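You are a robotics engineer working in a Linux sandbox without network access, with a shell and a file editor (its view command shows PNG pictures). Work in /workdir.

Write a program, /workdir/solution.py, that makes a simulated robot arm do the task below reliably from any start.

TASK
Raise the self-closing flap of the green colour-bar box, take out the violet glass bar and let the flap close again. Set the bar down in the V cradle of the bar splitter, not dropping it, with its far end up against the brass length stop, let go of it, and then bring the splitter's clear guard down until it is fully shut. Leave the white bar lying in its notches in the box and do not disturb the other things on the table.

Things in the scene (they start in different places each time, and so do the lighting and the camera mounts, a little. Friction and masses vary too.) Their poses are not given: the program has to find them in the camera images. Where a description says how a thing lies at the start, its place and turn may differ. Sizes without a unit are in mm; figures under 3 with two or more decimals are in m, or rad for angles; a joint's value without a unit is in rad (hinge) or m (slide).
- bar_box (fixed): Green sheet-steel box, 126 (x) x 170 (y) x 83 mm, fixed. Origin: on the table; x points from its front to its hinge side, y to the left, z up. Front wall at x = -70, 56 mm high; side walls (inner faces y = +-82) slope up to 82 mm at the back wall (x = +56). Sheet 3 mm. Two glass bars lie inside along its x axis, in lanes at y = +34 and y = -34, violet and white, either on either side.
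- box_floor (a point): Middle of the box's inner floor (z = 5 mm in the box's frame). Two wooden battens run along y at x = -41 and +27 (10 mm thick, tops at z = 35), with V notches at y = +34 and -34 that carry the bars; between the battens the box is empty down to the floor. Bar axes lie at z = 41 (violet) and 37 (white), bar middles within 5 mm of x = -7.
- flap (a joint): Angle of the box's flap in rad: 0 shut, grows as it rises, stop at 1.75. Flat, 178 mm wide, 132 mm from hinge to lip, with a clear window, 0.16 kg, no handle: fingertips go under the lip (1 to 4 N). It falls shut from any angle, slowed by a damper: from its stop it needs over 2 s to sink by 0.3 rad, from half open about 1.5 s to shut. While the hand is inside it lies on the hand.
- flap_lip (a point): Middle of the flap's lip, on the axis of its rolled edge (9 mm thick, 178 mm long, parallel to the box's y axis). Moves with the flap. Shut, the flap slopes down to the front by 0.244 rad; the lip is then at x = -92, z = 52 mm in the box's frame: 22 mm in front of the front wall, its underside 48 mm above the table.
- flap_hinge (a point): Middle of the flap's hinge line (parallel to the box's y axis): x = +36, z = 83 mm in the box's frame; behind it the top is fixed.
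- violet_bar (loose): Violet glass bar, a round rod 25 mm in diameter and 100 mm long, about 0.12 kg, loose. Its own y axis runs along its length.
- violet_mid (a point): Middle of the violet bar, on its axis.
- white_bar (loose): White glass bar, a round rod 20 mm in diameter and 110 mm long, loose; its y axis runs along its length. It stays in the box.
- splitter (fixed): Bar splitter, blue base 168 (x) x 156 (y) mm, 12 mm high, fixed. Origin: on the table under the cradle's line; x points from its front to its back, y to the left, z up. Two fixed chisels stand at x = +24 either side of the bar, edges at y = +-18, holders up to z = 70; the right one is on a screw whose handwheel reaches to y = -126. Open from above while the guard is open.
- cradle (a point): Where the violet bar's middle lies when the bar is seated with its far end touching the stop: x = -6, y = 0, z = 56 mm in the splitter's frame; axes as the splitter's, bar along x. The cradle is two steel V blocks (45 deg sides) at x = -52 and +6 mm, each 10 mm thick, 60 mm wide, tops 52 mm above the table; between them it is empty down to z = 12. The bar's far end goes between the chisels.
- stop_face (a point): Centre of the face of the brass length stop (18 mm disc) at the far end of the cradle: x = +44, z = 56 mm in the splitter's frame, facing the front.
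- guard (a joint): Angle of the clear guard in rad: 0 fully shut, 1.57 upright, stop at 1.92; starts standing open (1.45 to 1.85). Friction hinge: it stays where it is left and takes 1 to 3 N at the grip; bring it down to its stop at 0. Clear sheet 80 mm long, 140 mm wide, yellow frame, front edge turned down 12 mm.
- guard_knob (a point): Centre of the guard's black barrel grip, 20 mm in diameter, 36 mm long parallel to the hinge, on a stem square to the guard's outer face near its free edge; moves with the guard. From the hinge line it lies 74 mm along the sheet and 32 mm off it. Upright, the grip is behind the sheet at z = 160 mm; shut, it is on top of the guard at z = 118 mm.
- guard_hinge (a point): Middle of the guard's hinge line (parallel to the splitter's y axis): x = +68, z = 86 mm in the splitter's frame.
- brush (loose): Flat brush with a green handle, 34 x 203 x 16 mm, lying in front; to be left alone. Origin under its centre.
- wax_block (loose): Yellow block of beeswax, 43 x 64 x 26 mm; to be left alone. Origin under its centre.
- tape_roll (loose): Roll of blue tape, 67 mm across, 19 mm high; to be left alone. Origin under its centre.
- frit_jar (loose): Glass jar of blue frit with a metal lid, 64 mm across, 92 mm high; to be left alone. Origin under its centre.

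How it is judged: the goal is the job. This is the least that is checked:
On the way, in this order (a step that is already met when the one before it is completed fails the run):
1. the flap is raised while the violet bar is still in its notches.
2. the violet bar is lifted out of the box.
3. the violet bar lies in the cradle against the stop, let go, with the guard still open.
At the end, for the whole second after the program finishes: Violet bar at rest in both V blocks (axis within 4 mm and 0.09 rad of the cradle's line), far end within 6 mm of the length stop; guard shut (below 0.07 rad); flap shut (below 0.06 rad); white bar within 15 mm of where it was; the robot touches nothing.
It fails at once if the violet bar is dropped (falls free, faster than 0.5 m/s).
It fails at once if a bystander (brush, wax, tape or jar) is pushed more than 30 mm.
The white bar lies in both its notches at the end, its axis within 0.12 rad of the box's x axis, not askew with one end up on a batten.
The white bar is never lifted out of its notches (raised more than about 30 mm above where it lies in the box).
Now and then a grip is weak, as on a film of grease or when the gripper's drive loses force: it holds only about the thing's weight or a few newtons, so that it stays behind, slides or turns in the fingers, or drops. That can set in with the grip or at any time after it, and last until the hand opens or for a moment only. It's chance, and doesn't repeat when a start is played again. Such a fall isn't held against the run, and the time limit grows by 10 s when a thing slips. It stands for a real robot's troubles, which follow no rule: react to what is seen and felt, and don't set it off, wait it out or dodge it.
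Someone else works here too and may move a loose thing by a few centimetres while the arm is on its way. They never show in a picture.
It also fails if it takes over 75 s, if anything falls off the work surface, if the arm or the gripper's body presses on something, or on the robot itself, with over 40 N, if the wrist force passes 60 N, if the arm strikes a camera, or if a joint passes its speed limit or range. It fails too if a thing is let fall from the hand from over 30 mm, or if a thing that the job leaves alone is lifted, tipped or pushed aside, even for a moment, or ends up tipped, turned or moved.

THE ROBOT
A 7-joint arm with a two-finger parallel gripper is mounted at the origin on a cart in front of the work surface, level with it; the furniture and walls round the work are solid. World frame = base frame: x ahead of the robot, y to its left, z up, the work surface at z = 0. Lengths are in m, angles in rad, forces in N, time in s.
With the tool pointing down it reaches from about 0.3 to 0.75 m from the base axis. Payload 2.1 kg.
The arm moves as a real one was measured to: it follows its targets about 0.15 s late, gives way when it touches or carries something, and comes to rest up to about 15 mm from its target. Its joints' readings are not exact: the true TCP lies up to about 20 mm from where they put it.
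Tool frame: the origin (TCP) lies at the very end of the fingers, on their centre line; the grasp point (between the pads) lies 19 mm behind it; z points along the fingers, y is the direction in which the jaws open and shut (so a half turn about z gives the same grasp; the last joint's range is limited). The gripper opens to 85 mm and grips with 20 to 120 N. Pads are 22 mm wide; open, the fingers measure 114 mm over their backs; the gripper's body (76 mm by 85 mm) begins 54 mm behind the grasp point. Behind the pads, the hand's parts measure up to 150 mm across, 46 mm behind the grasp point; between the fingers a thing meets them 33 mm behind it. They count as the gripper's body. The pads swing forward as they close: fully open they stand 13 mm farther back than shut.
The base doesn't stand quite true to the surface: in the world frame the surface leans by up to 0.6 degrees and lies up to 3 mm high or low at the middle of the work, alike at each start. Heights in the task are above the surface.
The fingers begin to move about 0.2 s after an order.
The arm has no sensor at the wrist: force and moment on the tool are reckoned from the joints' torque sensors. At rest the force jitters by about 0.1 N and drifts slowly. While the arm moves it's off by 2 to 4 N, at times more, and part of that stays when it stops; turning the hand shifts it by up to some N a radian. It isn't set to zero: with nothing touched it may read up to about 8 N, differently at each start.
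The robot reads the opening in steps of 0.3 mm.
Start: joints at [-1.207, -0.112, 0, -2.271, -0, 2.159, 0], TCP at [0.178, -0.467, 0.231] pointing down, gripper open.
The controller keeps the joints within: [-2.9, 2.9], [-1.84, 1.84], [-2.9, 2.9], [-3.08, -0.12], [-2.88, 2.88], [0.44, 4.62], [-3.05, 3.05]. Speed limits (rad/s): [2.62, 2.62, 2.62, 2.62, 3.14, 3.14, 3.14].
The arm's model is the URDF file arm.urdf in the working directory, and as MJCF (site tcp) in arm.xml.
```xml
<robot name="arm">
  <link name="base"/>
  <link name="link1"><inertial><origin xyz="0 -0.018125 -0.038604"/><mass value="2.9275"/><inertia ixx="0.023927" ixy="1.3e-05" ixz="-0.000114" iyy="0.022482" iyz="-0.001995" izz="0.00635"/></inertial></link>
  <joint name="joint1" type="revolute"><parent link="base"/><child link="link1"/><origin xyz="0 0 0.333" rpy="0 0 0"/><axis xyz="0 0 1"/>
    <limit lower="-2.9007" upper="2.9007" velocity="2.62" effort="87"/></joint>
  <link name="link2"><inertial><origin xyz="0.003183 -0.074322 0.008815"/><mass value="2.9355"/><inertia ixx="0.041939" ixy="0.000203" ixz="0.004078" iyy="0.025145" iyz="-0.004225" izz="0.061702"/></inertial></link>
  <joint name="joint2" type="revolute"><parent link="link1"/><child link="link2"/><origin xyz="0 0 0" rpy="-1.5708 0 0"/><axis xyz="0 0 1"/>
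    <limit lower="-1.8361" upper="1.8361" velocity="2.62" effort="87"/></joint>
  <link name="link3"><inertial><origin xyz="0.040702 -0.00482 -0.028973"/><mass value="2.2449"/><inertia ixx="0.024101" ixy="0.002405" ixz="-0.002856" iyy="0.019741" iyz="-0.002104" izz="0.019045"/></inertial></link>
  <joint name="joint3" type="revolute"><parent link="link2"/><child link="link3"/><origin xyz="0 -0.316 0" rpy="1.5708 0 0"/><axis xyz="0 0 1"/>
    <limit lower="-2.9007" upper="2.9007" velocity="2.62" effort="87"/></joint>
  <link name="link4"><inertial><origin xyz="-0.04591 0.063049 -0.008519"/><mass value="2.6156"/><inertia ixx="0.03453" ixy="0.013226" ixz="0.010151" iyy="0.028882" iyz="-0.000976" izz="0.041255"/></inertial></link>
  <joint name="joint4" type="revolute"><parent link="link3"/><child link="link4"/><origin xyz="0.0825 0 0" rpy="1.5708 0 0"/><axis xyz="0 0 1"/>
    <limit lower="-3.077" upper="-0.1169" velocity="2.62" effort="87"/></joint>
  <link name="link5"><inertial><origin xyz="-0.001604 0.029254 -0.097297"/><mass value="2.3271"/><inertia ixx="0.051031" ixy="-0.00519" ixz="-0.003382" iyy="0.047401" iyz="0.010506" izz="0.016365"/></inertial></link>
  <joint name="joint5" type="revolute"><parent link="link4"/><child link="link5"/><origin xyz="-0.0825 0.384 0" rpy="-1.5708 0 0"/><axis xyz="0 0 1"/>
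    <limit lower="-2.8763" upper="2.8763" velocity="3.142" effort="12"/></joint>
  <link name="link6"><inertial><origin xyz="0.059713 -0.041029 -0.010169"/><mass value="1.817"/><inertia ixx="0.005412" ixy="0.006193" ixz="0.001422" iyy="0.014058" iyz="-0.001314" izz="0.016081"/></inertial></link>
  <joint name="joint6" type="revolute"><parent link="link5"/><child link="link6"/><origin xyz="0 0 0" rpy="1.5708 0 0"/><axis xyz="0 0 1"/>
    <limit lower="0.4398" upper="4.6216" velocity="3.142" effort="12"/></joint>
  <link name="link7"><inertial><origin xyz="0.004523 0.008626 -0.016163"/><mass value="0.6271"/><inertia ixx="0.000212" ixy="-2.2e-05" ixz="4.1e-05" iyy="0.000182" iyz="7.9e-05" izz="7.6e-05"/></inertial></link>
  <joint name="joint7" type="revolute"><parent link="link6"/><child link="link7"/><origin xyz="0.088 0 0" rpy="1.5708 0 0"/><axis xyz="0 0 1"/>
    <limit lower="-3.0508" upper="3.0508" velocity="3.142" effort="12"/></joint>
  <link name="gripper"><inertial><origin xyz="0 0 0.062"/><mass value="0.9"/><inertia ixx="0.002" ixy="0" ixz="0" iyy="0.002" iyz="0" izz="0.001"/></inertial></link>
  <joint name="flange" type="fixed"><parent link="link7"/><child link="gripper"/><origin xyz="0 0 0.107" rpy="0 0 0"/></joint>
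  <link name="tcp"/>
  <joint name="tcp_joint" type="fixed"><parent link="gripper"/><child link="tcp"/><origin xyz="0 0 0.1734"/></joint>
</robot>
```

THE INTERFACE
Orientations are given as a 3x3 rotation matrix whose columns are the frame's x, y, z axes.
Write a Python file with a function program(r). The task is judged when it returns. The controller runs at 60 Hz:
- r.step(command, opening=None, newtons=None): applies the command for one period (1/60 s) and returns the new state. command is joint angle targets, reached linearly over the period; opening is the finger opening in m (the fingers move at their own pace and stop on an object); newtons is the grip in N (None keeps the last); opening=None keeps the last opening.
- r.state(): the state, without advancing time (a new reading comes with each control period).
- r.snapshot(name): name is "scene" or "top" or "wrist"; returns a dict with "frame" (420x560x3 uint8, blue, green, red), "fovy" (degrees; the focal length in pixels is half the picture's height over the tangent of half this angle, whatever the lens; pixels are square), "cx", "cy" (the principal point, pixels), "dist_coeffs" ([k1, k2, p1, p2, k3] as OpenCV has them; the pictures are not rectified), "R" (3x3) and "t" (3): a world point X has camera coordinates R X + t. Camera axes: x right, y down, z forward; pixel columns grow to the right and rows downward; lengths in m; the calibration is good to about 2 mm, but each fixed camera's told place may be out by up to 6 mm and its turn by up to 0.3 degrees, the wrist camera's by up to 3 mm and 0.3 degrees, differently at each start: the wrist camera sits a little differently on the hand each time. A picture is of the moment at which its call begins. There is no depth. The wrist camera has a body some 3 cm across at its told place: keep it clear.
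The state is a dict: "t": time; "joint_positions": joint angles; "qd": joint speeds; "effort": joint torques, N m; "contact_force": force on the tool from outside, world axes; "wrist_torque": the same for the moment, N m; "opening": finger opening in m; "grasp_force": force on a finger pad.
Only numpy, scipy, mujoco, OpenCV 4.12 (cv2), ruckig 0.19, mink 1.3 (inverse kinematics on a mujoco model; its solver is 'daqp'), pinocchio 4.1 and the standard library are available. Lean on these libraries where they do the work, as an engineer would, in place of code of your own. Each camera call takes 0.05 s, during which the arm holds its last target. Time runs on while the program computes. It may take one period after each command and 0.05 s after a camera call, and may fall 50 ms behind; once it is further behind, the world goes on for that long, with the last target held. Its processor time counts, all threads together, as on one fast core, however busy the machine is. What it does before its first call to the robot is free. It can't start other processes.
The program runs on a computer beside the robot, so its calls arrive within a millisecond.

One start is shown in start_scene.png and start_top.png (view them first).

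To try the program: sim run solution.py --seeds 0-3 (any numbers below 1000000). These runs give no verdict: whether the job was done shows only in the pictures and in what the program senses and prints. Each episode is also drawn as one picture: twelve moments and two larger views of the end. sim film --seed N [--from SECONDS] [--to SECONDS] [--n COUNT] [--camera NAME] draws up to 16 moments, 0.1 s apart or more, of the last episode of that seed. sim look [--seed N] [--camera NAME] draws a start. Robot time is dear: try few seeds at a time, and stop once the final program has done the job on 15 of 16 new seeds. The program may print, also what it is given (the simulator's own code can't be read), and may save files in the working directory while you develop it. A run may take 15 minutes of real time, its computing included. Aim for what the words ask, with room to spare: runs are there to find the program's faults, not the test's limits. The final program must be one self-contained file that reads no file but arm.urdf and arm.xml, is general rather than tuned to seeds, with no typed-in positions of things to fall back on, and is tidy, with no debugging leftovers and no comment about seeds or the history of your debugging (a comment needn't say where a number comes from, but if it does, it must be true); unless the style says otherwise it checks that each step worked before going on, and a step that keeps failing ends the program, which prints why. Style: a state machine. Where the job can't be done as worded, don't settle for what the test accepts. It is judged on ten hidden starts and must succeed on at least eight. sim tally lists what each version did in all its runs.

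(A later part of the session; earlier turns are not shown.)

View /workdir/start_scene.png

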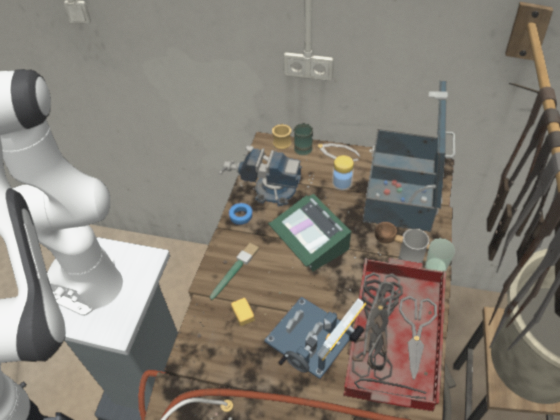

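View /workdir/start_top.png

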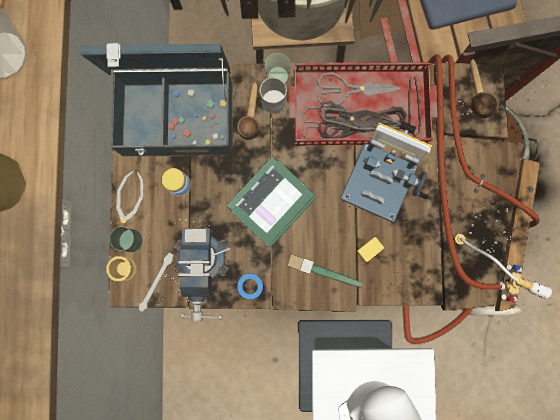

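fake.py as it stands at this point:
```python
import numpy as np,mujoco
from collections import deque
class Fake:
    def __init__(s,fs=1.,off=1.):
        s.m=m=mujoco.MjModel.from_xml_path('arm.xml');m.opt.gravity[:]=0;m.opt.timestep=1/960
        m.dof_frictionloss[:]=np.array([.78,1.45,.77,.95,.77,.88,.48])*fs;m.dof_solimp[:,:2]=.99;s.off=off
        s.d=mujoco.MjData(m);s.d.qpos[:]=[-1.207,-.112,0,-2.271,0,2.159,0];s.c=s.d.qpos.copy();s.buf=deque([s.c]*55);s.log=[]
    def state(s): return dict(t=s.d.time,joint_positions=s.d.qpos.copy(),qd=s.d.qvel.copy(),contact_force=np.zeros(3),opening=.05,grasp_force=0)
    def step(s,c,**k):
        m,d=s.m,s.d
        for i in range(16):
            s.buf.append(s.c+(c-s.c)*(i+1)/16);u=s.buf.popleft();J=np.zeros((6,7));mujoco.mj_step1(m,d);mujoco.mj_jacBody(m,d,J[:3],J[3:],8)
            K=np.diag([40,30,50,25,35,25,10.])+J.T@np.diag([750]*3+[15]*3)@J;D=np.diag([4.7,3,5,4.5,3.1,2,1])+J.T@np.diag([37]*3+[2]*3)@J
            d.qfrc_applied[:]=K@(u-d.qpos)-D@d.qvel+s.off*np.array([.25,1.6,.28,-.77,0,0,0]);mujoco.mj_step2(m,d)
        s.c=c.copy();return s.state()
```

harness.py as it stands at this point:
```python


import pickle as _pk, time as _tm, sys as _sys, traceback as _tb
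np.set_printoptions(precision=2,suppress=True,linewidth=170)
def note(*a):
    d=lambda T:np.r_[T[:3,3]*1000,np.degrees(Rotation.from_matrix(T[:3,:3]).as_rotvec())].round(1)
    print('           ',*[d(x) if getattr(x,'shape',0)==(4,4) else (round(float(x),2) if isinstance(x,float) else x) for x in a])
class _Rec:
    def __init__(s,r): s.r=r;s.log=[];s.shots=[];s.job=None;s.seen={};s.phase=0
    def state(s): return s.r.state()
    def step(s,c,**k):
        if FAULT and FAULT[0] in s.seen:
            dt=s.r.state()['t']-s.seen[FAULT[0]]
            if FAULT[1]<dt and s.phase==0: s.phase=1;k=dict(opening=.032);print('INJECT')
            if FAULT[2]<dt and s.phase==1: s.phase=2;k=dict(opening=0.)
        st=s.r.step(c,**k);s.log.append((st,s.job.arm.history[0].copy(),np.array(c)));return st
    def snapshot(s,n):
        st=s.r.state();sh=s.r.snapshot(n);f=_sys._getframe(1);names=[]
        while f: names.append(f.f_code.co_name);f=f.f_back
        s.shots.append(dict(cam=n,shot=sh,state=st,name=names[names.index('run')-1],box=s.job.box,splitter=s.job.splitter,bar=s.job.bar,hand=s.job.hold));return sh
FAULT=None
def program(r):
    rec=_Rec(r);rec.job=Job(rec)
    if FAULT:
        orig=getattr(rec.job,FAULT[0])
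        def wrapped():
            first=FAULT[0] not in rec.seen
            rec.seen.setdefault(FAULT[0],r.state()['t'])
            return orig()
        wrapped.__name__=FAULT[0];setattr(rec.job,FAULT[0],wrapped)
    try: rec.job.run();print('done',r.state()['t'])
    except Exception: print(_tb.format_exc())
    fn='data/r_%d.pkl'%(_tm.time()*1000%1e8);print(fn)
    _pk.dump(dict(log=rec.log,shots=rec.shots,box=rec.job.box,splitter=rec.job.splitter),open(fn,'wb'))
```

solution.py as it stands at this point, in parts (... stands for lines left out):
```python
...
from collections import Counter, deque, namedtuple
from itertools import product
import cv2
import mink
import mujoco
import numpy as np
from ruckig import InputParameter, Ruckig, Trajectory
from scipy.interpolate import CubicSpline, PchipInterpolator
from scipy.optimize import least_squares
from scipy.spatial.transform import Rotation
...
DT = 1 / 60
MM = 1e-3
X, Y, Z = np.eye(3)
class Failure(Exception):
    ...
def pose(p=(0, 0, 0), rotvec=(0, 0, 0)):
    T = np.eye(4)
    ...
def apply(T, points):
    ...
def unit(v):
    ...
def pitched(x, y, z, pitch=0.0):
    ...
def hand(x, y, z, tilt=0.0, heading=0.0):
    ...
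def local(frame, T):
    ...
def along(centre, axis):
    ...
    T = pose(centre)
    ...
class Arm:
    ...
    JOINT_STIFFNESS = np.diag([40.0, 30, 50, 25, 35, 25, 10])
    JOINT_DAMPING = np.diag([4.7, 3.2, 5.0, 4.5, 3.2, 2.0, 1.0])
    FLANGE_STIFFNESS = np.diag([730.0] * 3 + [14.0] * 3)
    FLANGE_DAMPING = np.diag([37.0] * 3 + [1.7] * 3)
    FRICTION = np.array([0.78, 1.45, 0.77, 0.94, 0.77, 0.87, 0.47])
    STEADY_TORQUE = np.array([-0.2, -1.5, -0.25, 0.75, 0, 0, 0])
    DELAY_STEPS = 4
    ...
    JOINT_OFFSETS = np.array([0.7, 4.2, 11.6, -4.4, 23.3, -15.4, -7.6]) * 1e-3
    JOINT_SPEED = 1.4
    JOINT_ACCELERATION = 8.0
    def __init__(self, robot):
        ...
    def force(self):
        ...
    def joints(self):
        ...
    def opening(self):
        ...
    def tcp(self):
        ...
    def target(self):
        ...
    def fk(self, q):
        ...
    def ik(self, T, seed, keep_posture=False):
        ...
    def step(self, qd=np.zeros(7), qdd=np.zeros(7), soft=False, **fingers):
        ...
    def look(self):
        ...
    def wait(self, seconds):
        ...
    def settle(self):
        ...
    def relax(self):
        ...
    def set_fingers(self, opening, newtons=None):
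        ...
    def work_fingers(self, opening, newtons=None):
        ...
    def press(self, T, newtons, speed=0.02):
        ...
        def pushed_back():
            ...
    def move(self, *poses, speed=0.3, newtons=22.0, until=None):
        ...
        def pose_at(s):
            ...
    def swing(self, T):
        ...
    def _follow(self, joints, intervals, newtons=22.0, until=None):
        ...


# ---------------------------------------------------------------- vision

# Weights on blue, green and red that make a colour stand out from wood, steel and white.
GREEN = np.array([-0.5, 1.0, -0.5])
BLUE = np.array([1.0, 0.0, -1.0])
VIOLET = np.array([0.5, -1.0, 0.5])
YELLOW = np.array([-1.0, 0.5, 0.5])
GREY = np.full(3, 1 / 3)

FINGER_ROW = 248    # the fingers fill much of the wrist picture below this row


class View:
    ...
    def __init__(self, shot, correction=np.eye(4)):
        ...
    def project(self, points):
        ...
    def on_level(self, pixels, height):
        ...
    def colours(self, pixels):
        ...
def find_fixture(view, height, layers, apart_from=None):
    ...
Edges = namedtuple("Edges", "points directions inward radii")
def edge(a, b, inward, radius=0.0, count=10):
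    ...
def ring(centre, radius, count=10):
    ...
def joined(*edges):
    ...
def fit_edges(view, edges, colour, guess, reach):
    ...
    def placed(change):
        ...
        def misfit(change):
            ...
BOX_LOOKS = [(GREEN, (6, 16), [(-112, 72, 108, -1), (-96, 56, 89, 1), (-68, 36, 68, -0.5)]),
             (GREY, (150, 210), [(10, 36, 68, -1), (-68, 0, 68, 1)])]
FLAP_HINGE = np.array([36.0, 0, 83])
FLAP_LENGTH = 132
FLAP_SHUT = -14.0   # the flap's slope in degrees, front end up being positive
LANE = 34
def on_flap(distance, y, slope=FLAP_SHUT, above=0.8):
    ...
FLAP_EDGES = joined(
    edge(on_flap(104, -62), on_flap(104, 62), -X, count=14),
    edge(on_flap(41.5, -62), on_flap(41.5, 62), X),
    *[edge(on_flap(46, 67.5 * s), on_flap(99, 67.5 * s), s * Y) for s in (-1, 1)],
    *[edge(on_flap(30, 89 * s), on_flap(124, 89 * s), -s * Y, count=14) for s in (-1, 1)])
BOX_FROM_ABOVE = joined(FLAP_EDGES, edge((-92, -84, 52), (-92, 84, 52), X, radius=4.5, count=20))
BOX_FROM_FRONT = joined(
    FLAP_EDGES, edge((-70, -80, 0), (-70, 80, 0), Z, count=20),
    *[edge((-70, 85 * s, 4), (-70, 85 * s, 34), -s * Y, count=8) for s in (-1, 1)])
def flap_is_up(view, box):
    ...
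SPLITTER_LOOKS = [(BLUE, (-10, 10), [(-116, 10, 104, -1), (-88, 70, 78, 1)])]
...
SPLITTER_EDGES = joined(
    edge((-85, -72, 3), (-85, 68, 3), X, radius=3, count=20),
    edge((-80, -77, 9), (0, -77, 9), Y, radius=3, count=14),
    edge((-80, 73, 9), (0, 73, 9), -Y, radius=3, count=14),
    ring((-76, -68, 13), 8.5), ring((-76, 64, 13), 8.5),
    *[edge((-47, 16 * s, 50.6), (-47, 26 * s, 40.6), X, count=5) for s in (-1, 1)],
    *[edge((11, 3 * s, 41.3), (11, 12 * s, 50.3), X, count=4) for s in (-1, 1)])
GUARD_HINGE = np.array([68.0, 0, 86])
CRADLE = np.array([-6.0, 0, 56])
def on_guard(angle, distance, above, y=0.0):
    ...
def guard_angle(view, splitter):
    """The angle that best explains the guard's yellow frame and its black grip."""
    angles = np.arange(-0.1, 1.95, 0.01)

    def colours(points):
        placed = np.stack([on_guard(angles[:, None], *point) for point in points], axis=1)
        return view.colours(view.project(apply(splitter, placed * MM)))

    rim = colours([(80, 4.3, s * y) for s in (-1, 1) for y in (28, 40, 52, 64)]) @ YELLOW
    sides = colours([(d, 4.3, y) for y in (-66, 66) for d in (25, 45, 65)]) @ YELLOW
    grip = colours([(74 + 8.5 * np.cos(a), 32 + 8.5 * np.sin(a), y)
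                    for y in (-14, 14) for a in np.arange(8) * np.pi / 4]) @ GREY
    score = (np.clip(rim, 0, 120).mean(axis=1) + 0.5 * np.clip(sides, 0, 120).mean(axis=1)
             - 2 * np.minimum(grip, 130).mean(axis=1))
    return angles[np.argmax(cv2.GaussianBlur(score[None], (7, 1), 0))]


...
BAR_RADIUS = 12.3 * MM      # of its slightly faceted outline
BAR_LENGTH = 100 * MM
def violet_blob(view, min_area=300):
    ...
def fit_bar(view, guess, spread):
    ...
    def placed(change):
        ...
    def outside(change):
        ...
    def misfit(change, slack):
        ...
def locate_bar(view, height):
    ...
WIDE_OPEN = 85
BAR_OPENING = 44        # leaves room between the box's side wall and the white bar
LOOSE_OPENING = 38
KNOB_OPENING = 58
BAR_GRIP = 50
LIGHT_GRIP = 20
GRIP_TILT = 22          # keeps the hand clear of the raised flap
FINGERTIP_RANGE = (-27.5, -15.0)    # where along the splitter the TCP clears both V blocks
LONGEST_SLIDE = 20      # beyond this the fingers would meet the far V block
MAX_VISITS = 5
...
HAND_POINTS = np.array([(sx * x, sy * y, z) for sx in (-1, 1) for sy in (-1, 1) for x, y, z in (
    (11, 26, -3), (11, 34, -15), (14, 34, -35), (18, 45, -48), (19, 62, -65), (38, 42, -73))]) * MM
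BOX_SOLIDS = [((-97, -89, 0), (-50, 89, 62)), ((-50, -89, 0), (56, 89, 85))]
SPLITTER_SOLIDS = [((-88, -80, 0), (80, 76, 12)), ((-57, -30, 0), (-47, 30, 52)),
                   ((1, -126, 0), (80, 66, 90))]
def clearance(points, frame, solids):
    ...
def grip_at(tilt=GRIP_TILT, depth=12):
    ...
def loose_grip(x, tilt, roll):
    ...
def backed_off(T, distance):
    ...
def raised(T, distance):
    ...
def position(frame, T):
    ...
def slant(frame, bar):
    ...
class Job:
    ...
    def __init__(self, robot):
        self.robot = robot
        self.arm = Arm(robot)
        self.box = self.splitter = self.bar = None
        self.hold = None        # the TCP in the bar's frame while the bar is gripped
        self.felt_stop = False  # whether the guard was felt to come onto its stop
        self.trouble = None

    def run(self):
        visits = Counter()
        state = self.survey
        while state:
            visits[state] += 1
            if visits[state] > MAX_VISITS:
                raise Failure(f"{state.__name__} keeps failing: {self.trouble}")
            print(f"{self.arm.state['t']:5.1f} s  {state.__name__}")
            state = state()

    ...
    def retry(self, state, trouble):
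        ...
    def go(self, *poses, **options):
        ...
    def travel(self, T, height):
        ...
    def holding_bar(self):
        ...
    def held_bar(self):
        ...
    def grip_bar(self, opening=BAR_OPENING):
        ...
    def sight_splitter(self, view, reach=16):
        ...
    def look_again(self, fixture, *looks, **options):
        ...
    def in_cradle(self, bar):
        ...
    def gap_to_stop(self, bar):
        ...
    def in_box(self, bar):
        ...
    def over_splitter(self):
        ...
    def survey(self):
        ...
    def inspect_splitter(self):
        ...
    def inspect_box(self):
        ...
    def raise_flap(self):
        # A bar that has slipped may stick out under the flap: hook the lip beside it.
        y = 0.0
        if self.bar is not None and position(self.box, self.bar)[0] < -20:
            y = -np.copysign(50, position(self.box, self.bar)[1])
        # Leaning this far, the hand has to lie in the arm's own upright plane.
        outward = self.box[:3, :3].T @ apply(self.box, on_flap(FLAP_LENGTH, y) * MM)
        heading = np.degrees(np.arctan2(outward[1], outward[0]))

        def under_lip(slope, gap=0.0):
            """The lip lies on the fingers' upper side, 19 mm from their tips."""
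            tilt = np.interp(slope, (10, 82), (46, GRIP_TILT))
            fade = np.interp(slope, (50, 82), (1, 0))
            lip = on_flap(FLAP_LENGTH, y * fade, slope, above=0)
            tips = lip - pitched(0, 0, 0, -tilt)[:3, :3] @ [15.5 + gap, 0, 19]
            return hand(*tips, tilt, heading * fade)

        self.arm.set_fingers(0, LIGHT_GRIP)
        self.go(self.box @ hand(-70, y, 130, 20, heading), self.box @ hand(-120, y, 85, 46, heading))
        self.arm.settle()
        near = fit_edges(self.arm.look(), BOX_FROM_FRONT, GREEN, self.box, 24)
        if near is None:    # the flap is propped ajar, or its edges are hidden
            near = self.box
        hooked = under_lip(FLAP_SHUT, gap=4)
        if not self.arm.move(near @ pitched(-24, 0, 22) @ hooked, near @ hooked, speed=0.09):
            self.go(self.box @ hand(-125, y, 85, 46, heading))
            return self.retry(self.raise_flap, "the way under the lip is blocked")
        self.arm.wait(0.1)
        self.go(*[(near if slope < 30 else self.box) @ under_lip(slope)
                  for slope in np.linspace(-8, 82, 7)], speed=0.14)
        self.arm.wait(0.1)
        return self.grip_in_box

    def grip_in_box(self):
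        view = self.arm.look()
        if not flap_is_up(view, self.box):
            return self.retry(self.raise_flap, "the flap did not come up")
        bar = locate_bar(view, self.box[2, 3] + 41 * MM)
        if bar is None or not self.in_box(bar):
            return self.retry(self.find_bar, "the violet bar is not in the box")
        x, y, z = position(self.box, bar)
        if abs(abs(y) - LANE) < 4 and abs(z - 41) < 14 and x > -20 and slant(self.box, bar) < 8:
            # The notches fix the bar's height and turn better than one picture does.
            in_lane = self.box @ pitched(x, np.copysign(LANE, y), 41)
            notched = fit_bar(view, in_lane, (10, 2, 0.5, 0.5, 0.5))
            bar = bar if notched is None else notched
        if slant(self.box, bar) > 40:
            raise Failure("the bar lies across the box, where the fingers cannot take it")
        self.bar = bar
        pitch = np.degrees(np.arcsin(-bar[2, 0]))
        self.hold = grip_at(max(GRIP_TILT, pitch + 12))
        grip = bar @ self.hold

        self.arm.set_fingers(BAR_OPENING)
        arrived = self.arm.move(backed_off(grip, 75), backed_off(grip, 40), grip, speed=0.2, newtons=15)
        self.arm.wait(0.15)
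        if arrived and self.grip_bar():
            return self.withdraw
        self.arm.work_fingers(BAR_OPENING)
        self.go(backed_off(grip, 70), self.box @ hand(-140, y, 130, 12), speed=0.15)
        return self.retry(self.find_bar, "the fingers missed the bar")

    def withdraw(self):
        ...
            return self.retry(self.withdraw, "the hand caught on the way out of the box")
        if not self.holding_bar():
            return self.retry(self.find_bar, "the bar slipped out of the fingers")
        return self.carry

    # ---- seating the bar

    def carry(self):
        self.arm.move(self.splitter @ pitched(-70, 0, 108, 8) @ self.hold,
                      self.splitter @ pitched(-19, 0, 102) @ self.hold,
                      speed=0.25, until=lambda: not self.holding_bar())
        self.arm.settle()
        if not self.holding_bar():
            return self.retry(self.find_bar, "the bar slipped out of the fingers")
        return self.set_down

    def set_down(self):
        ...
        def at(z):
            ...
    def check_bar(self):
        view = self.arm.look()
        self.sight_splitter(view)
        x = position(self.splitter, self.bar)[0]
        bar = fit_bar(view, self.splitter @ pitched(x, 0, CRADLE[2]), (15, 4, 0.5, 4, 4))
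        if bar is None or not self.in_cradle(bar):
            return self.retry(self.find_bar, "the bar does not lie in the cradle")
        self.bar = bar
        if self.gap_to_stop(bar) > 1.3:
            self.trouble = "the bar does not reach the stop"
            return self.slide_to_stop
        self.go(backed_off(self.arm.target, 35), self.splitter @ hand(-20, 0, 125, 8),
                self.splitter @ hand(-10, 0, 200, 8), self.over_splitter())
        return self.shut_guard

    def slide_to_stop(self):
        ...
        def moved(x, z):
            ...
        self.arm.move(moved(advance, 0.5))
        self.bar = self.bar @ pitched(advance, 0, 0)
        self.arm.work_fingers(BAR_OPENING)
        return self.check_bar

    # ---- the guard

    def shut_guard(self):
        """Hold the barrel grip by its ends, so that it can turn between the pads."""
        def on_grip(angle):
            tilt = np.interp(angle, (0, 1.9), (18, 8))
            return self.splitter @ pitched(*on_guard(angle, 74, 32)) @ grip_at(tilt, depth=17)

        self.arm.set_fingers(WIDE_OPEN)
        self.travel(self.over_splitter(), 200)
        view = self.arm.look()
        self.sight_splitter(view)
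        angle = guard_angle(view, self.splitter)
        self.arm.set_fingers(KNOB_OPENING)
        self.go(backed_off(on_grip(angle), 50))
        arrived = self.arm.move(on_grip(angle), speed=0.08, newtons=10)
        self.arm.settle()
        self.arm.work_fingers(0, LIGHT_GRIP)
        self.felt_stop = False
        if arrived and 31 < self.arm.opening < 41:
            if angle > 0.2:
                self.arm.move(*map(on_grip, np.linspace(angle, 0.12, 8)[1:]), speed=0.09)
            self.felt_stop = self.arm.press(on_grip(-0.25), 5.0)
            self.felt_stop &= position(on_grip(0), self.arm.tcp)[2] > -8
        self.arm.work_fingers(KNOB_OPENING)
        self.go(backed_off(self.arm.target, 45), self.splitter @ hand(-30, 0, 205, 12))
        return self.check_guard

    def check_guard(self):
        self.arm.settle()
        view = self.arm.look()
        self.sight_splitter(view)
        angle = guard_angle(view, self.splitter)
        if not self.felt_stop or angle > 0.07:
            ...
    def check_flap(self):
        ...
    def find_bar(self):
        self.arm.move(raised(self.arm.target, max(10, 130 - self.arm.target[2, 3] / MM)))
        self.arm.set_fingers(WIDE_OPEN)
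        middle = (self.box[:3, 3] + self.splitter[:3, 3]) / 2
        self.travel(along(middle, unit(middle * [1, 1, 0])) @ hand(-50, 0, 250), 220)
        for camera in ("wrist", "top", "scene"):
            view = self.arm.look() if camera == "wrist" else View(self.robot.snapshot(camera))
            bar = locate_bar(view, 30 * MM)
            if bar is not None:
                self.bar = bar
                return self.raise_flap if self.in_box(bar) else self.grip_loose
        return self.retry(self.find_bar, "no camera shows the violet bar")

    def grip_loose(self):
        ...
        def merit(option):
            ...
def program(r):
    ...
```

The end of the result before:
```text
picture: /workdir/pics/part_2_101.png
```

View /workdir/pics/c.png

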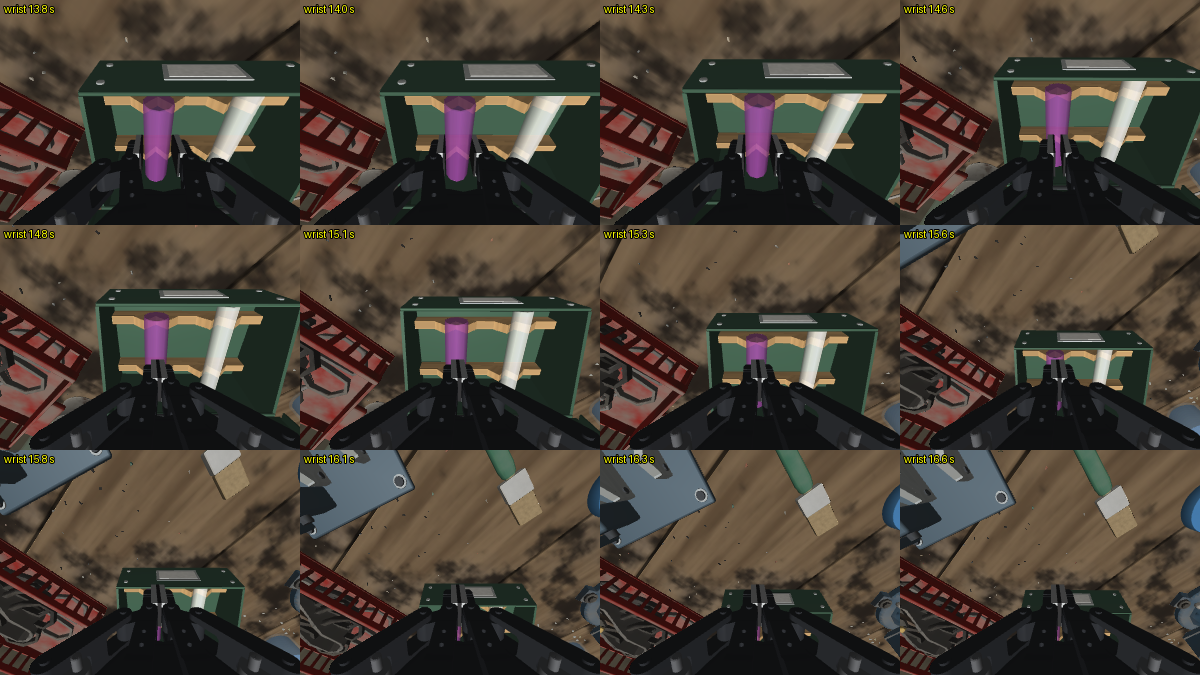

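```bash
cd /workdir; python3 - <<'E'
s=open('solution.py').read()
def rep(a,b):
    global s
    assert s.count(a)==1,a
    s=s.replace(a,b)
rep("VIOLET = np.array([0.5, -1.0, 0.5])\n","")
rep("""    rim = colours([(80, 4.3, s * y)""","""    # The open guard shows the end face of its frame, the shut one the frame's top.
    rim_distance = 80 - 3 * np.clip(np.cos(angles[:, None]), 0, 1)
    rim = colours([(rim_distance, 4.3, s * y)""")
rep("""        self.trouble = None

    def run(self):
        visits = Counter()
""","""        self.trouble = None
        self.visits = Counter()

    def run(self):
""")
rep("""            visits[state] += 1
            if visits[state] >""","""            self.visits[state] += 1
            if self.visits[state] >""")
rep("""        self.box = self.splitter = self.bar = None
""","""        self.box = self.splitter = None
        self.bar = None         # where the bar was last known to lie
""")
rep("""        y = 0.0
        if self.bar is not None and position(self.box, self.bar)[0] < -20:
            y = -np.copysign(50, position(self.box, self.bar)[1])
""","""        y = 0.0 if self.bar is None else -np.copysign(35, position(self.box, self.bar)[1])
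""")
rep("""            return self.retry(self.find_bar, "the violet bar is not in the box")""","""            self.bar = None
            return self.retry(self.find_bar, "the violet bar is not in the box")""")
rep("""    def carry(self):
""","""    def carry(self):
        self.bar = None
""")
rep("""        self.travel(along(middle, unit(middle * [1, 1, 0])) @ hand(-50, 0, 250), 220)
""","""        viewpoint = hand(-50, 0, 250) if self.visits[self.find_bar] % 2 else hand(10, 0, 330)
        self.travel(along(middle, unit(middle * [1, 1, 0])) @ viewpoint, 220)
""")
rep("""        return self.retry(self.find_bar, "no camera shows the violet bar")""","""        # Glare on the flap's window can hide a bar that has stayed in the box.
        lost_in_box = self.bar is not None and self.in_box(self.bar)
        return self.retry(self.raise_flap if lost_in_box else self.find_bar, "no camera shows the violet bar")""")
open('solution.py','w').write(s)
E
cat > t6.py <<'E'
exec(open('solution.py').read())
import glob,pickle
from fake import Fake
a=Arm(Fake())
for f in sorted(glob.glob('data/r_2[46]*')):
    G=[]
    for s in pickle.load(open(f,'rb'))['shots']:
        if s['name'] in('shut_guard','check_guard'):
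            q=s['state']['joint_positions'];v=View(s['shot'],a.fk(q)@np.linalg.inv(a.fk(q+a.JOINT_OFFSETS)))
            G.append(s['name'][0]+'%.2f'%guard_angle(v,fit_edges(v,SPLITTER_EDGES,BLUE,s['splitter'],16)))
    if G: print(*G)
E
python3 t6.py
cat > inj.sh <<'E'
cat solution.py harness.py | sed "s/^FAULT=None/FAULT=$2/; s/opening=.032/opening=$3/" > dev_$1.py; sim run dev_$1.py --seeds $1 > out_$1.txt
E
sh inj.sh 101 "('withdraw',0,0.8)" .032; sh inj.sh 5 "('withdraw',0,0.8)" .032; sh inj.sh 13 "('shut_guard',4.4,5.4)" .055; cat out_101.txt out_5.txt out_13.txt
```

```text
s0.01 s-0.00
s1.78 c-0.00
s1.76 s-0.03 s-0.03 s-0.03 s-0.03
s1.65 s-0.03 s-0.03 s-0.03 s-0.03
s1.67 c-0.00
s1.88 c-0.00
s1.76 c-0.00
s1.56 c-0.00 s-0.02 c-0.01
s1.81 c-0.00
s1.78 c-0.00
s1.80 c-0.01
s1.80 c-0.01
s1.70 c-0.01
s1.57 c-0.00
c-0.00
s1.73 c-0.01
seed 101: ran (56.16 s, 0.28 s of it while the program computed)
  peaks (forces smoothed over 0.04 s; joint_speed as a share of its limit): {'wrist_N': 18.8, 'joint_speed': 0.53}
  printed:
      0.0 s  survey
      2.4 s  inspect_splitter
      2.5 s  inspect_box
      4.7 s  raise_flap
     11.6 s  grip_in_box
     14.0 s  withdraw
    INJECT
             the bar slipped out of the fingers
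     16.4 s  find_bar
             no camera shows the violet bar
     18.8 s  raise_flap
     26.2 s  grip_in_box
     28.6 s  withdraw
     31.0 s  carry
     34.6 s  set_down
     37.3 s  check_bar
     37.3 s  slide_to_stop
     41.6 s  check_bar
     44.1 s  shut_guard
     52.5 s  check_guard
             guard at -0.00 rad, bar -1.5 mm from the stop
     52.6 s  check_flap
    done 54.8
    data/r_27354929.pkl
seed 101 drawn, picture: /workdir/pics/film_40_101.png
1 run
seed 5: ran (55.58 s, 0.38 s of it while the program computed)
  peaks (forces smoothed over 0.04 s; joint_speed as a share of its limit): {'wrist_N': 16.99, 'joint_speed': 0.54}
  printed:
      0.0 s  survey
      2.5 s  inspect_splitter
      2.7 s  inspect_box
      4.9 s  raise_flap
     11.9 s  grip_in_box
     14.3 s  withdraw
    INJECT
             the bar slipped out of the fingers
     16.6 s  find_bar
             no camera shows the violet bar
     19.4 s  raise_flap
     26.6 s  grip_in_box
     29.1 s  withdraw
     31.4 s  carry
     34.4 s  set_down
     37.2 s  check_bar
     37.2 s  slide_to_stop
     41.4 s  check_bar
     43.5 s  shut_guard
     51.8 s  check_guard
             guard at -0.00 rad, bar 0.1 mm from the stop
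     52.0 s  check_flap
    done 54.2
    data/r_27455739.pkl
seed 5 drawn, picture: /workdir/pics/film_41_5.png
1 run
seed 13: ran (40.77 s, 0.28 s of it while the program computed)
  peaks (forces smoothed over 0.04 s; joint_speed as a share of its limit): {'wrist_N': 14.52, 'joint_speed': 0.53}
  printed:
      0.0 s  survey
      2.5 s  inspect_splitter
      2.6 s  inspect_box
      4.9 s  raise_flap
     11.6 s  grip_in_box
     13.9 s  withdraw
     16.3 s  carry
     19.2 s  set_down
     21.9 s  check_bar
     21.9 s  slide_to_stop
     26.2 s  check_bar
     28.6 s  shut_guard
    INJECT
     37.0 s  check_guard
             guard at -0.00 rad, bar 0.2 mm from the stop
     37.2 s  check_flap
    done 39.4667
    data/r_27523380.pkl
seed 13 drawn, picture: /workdir/pics/film_42_13.png
1 run
```

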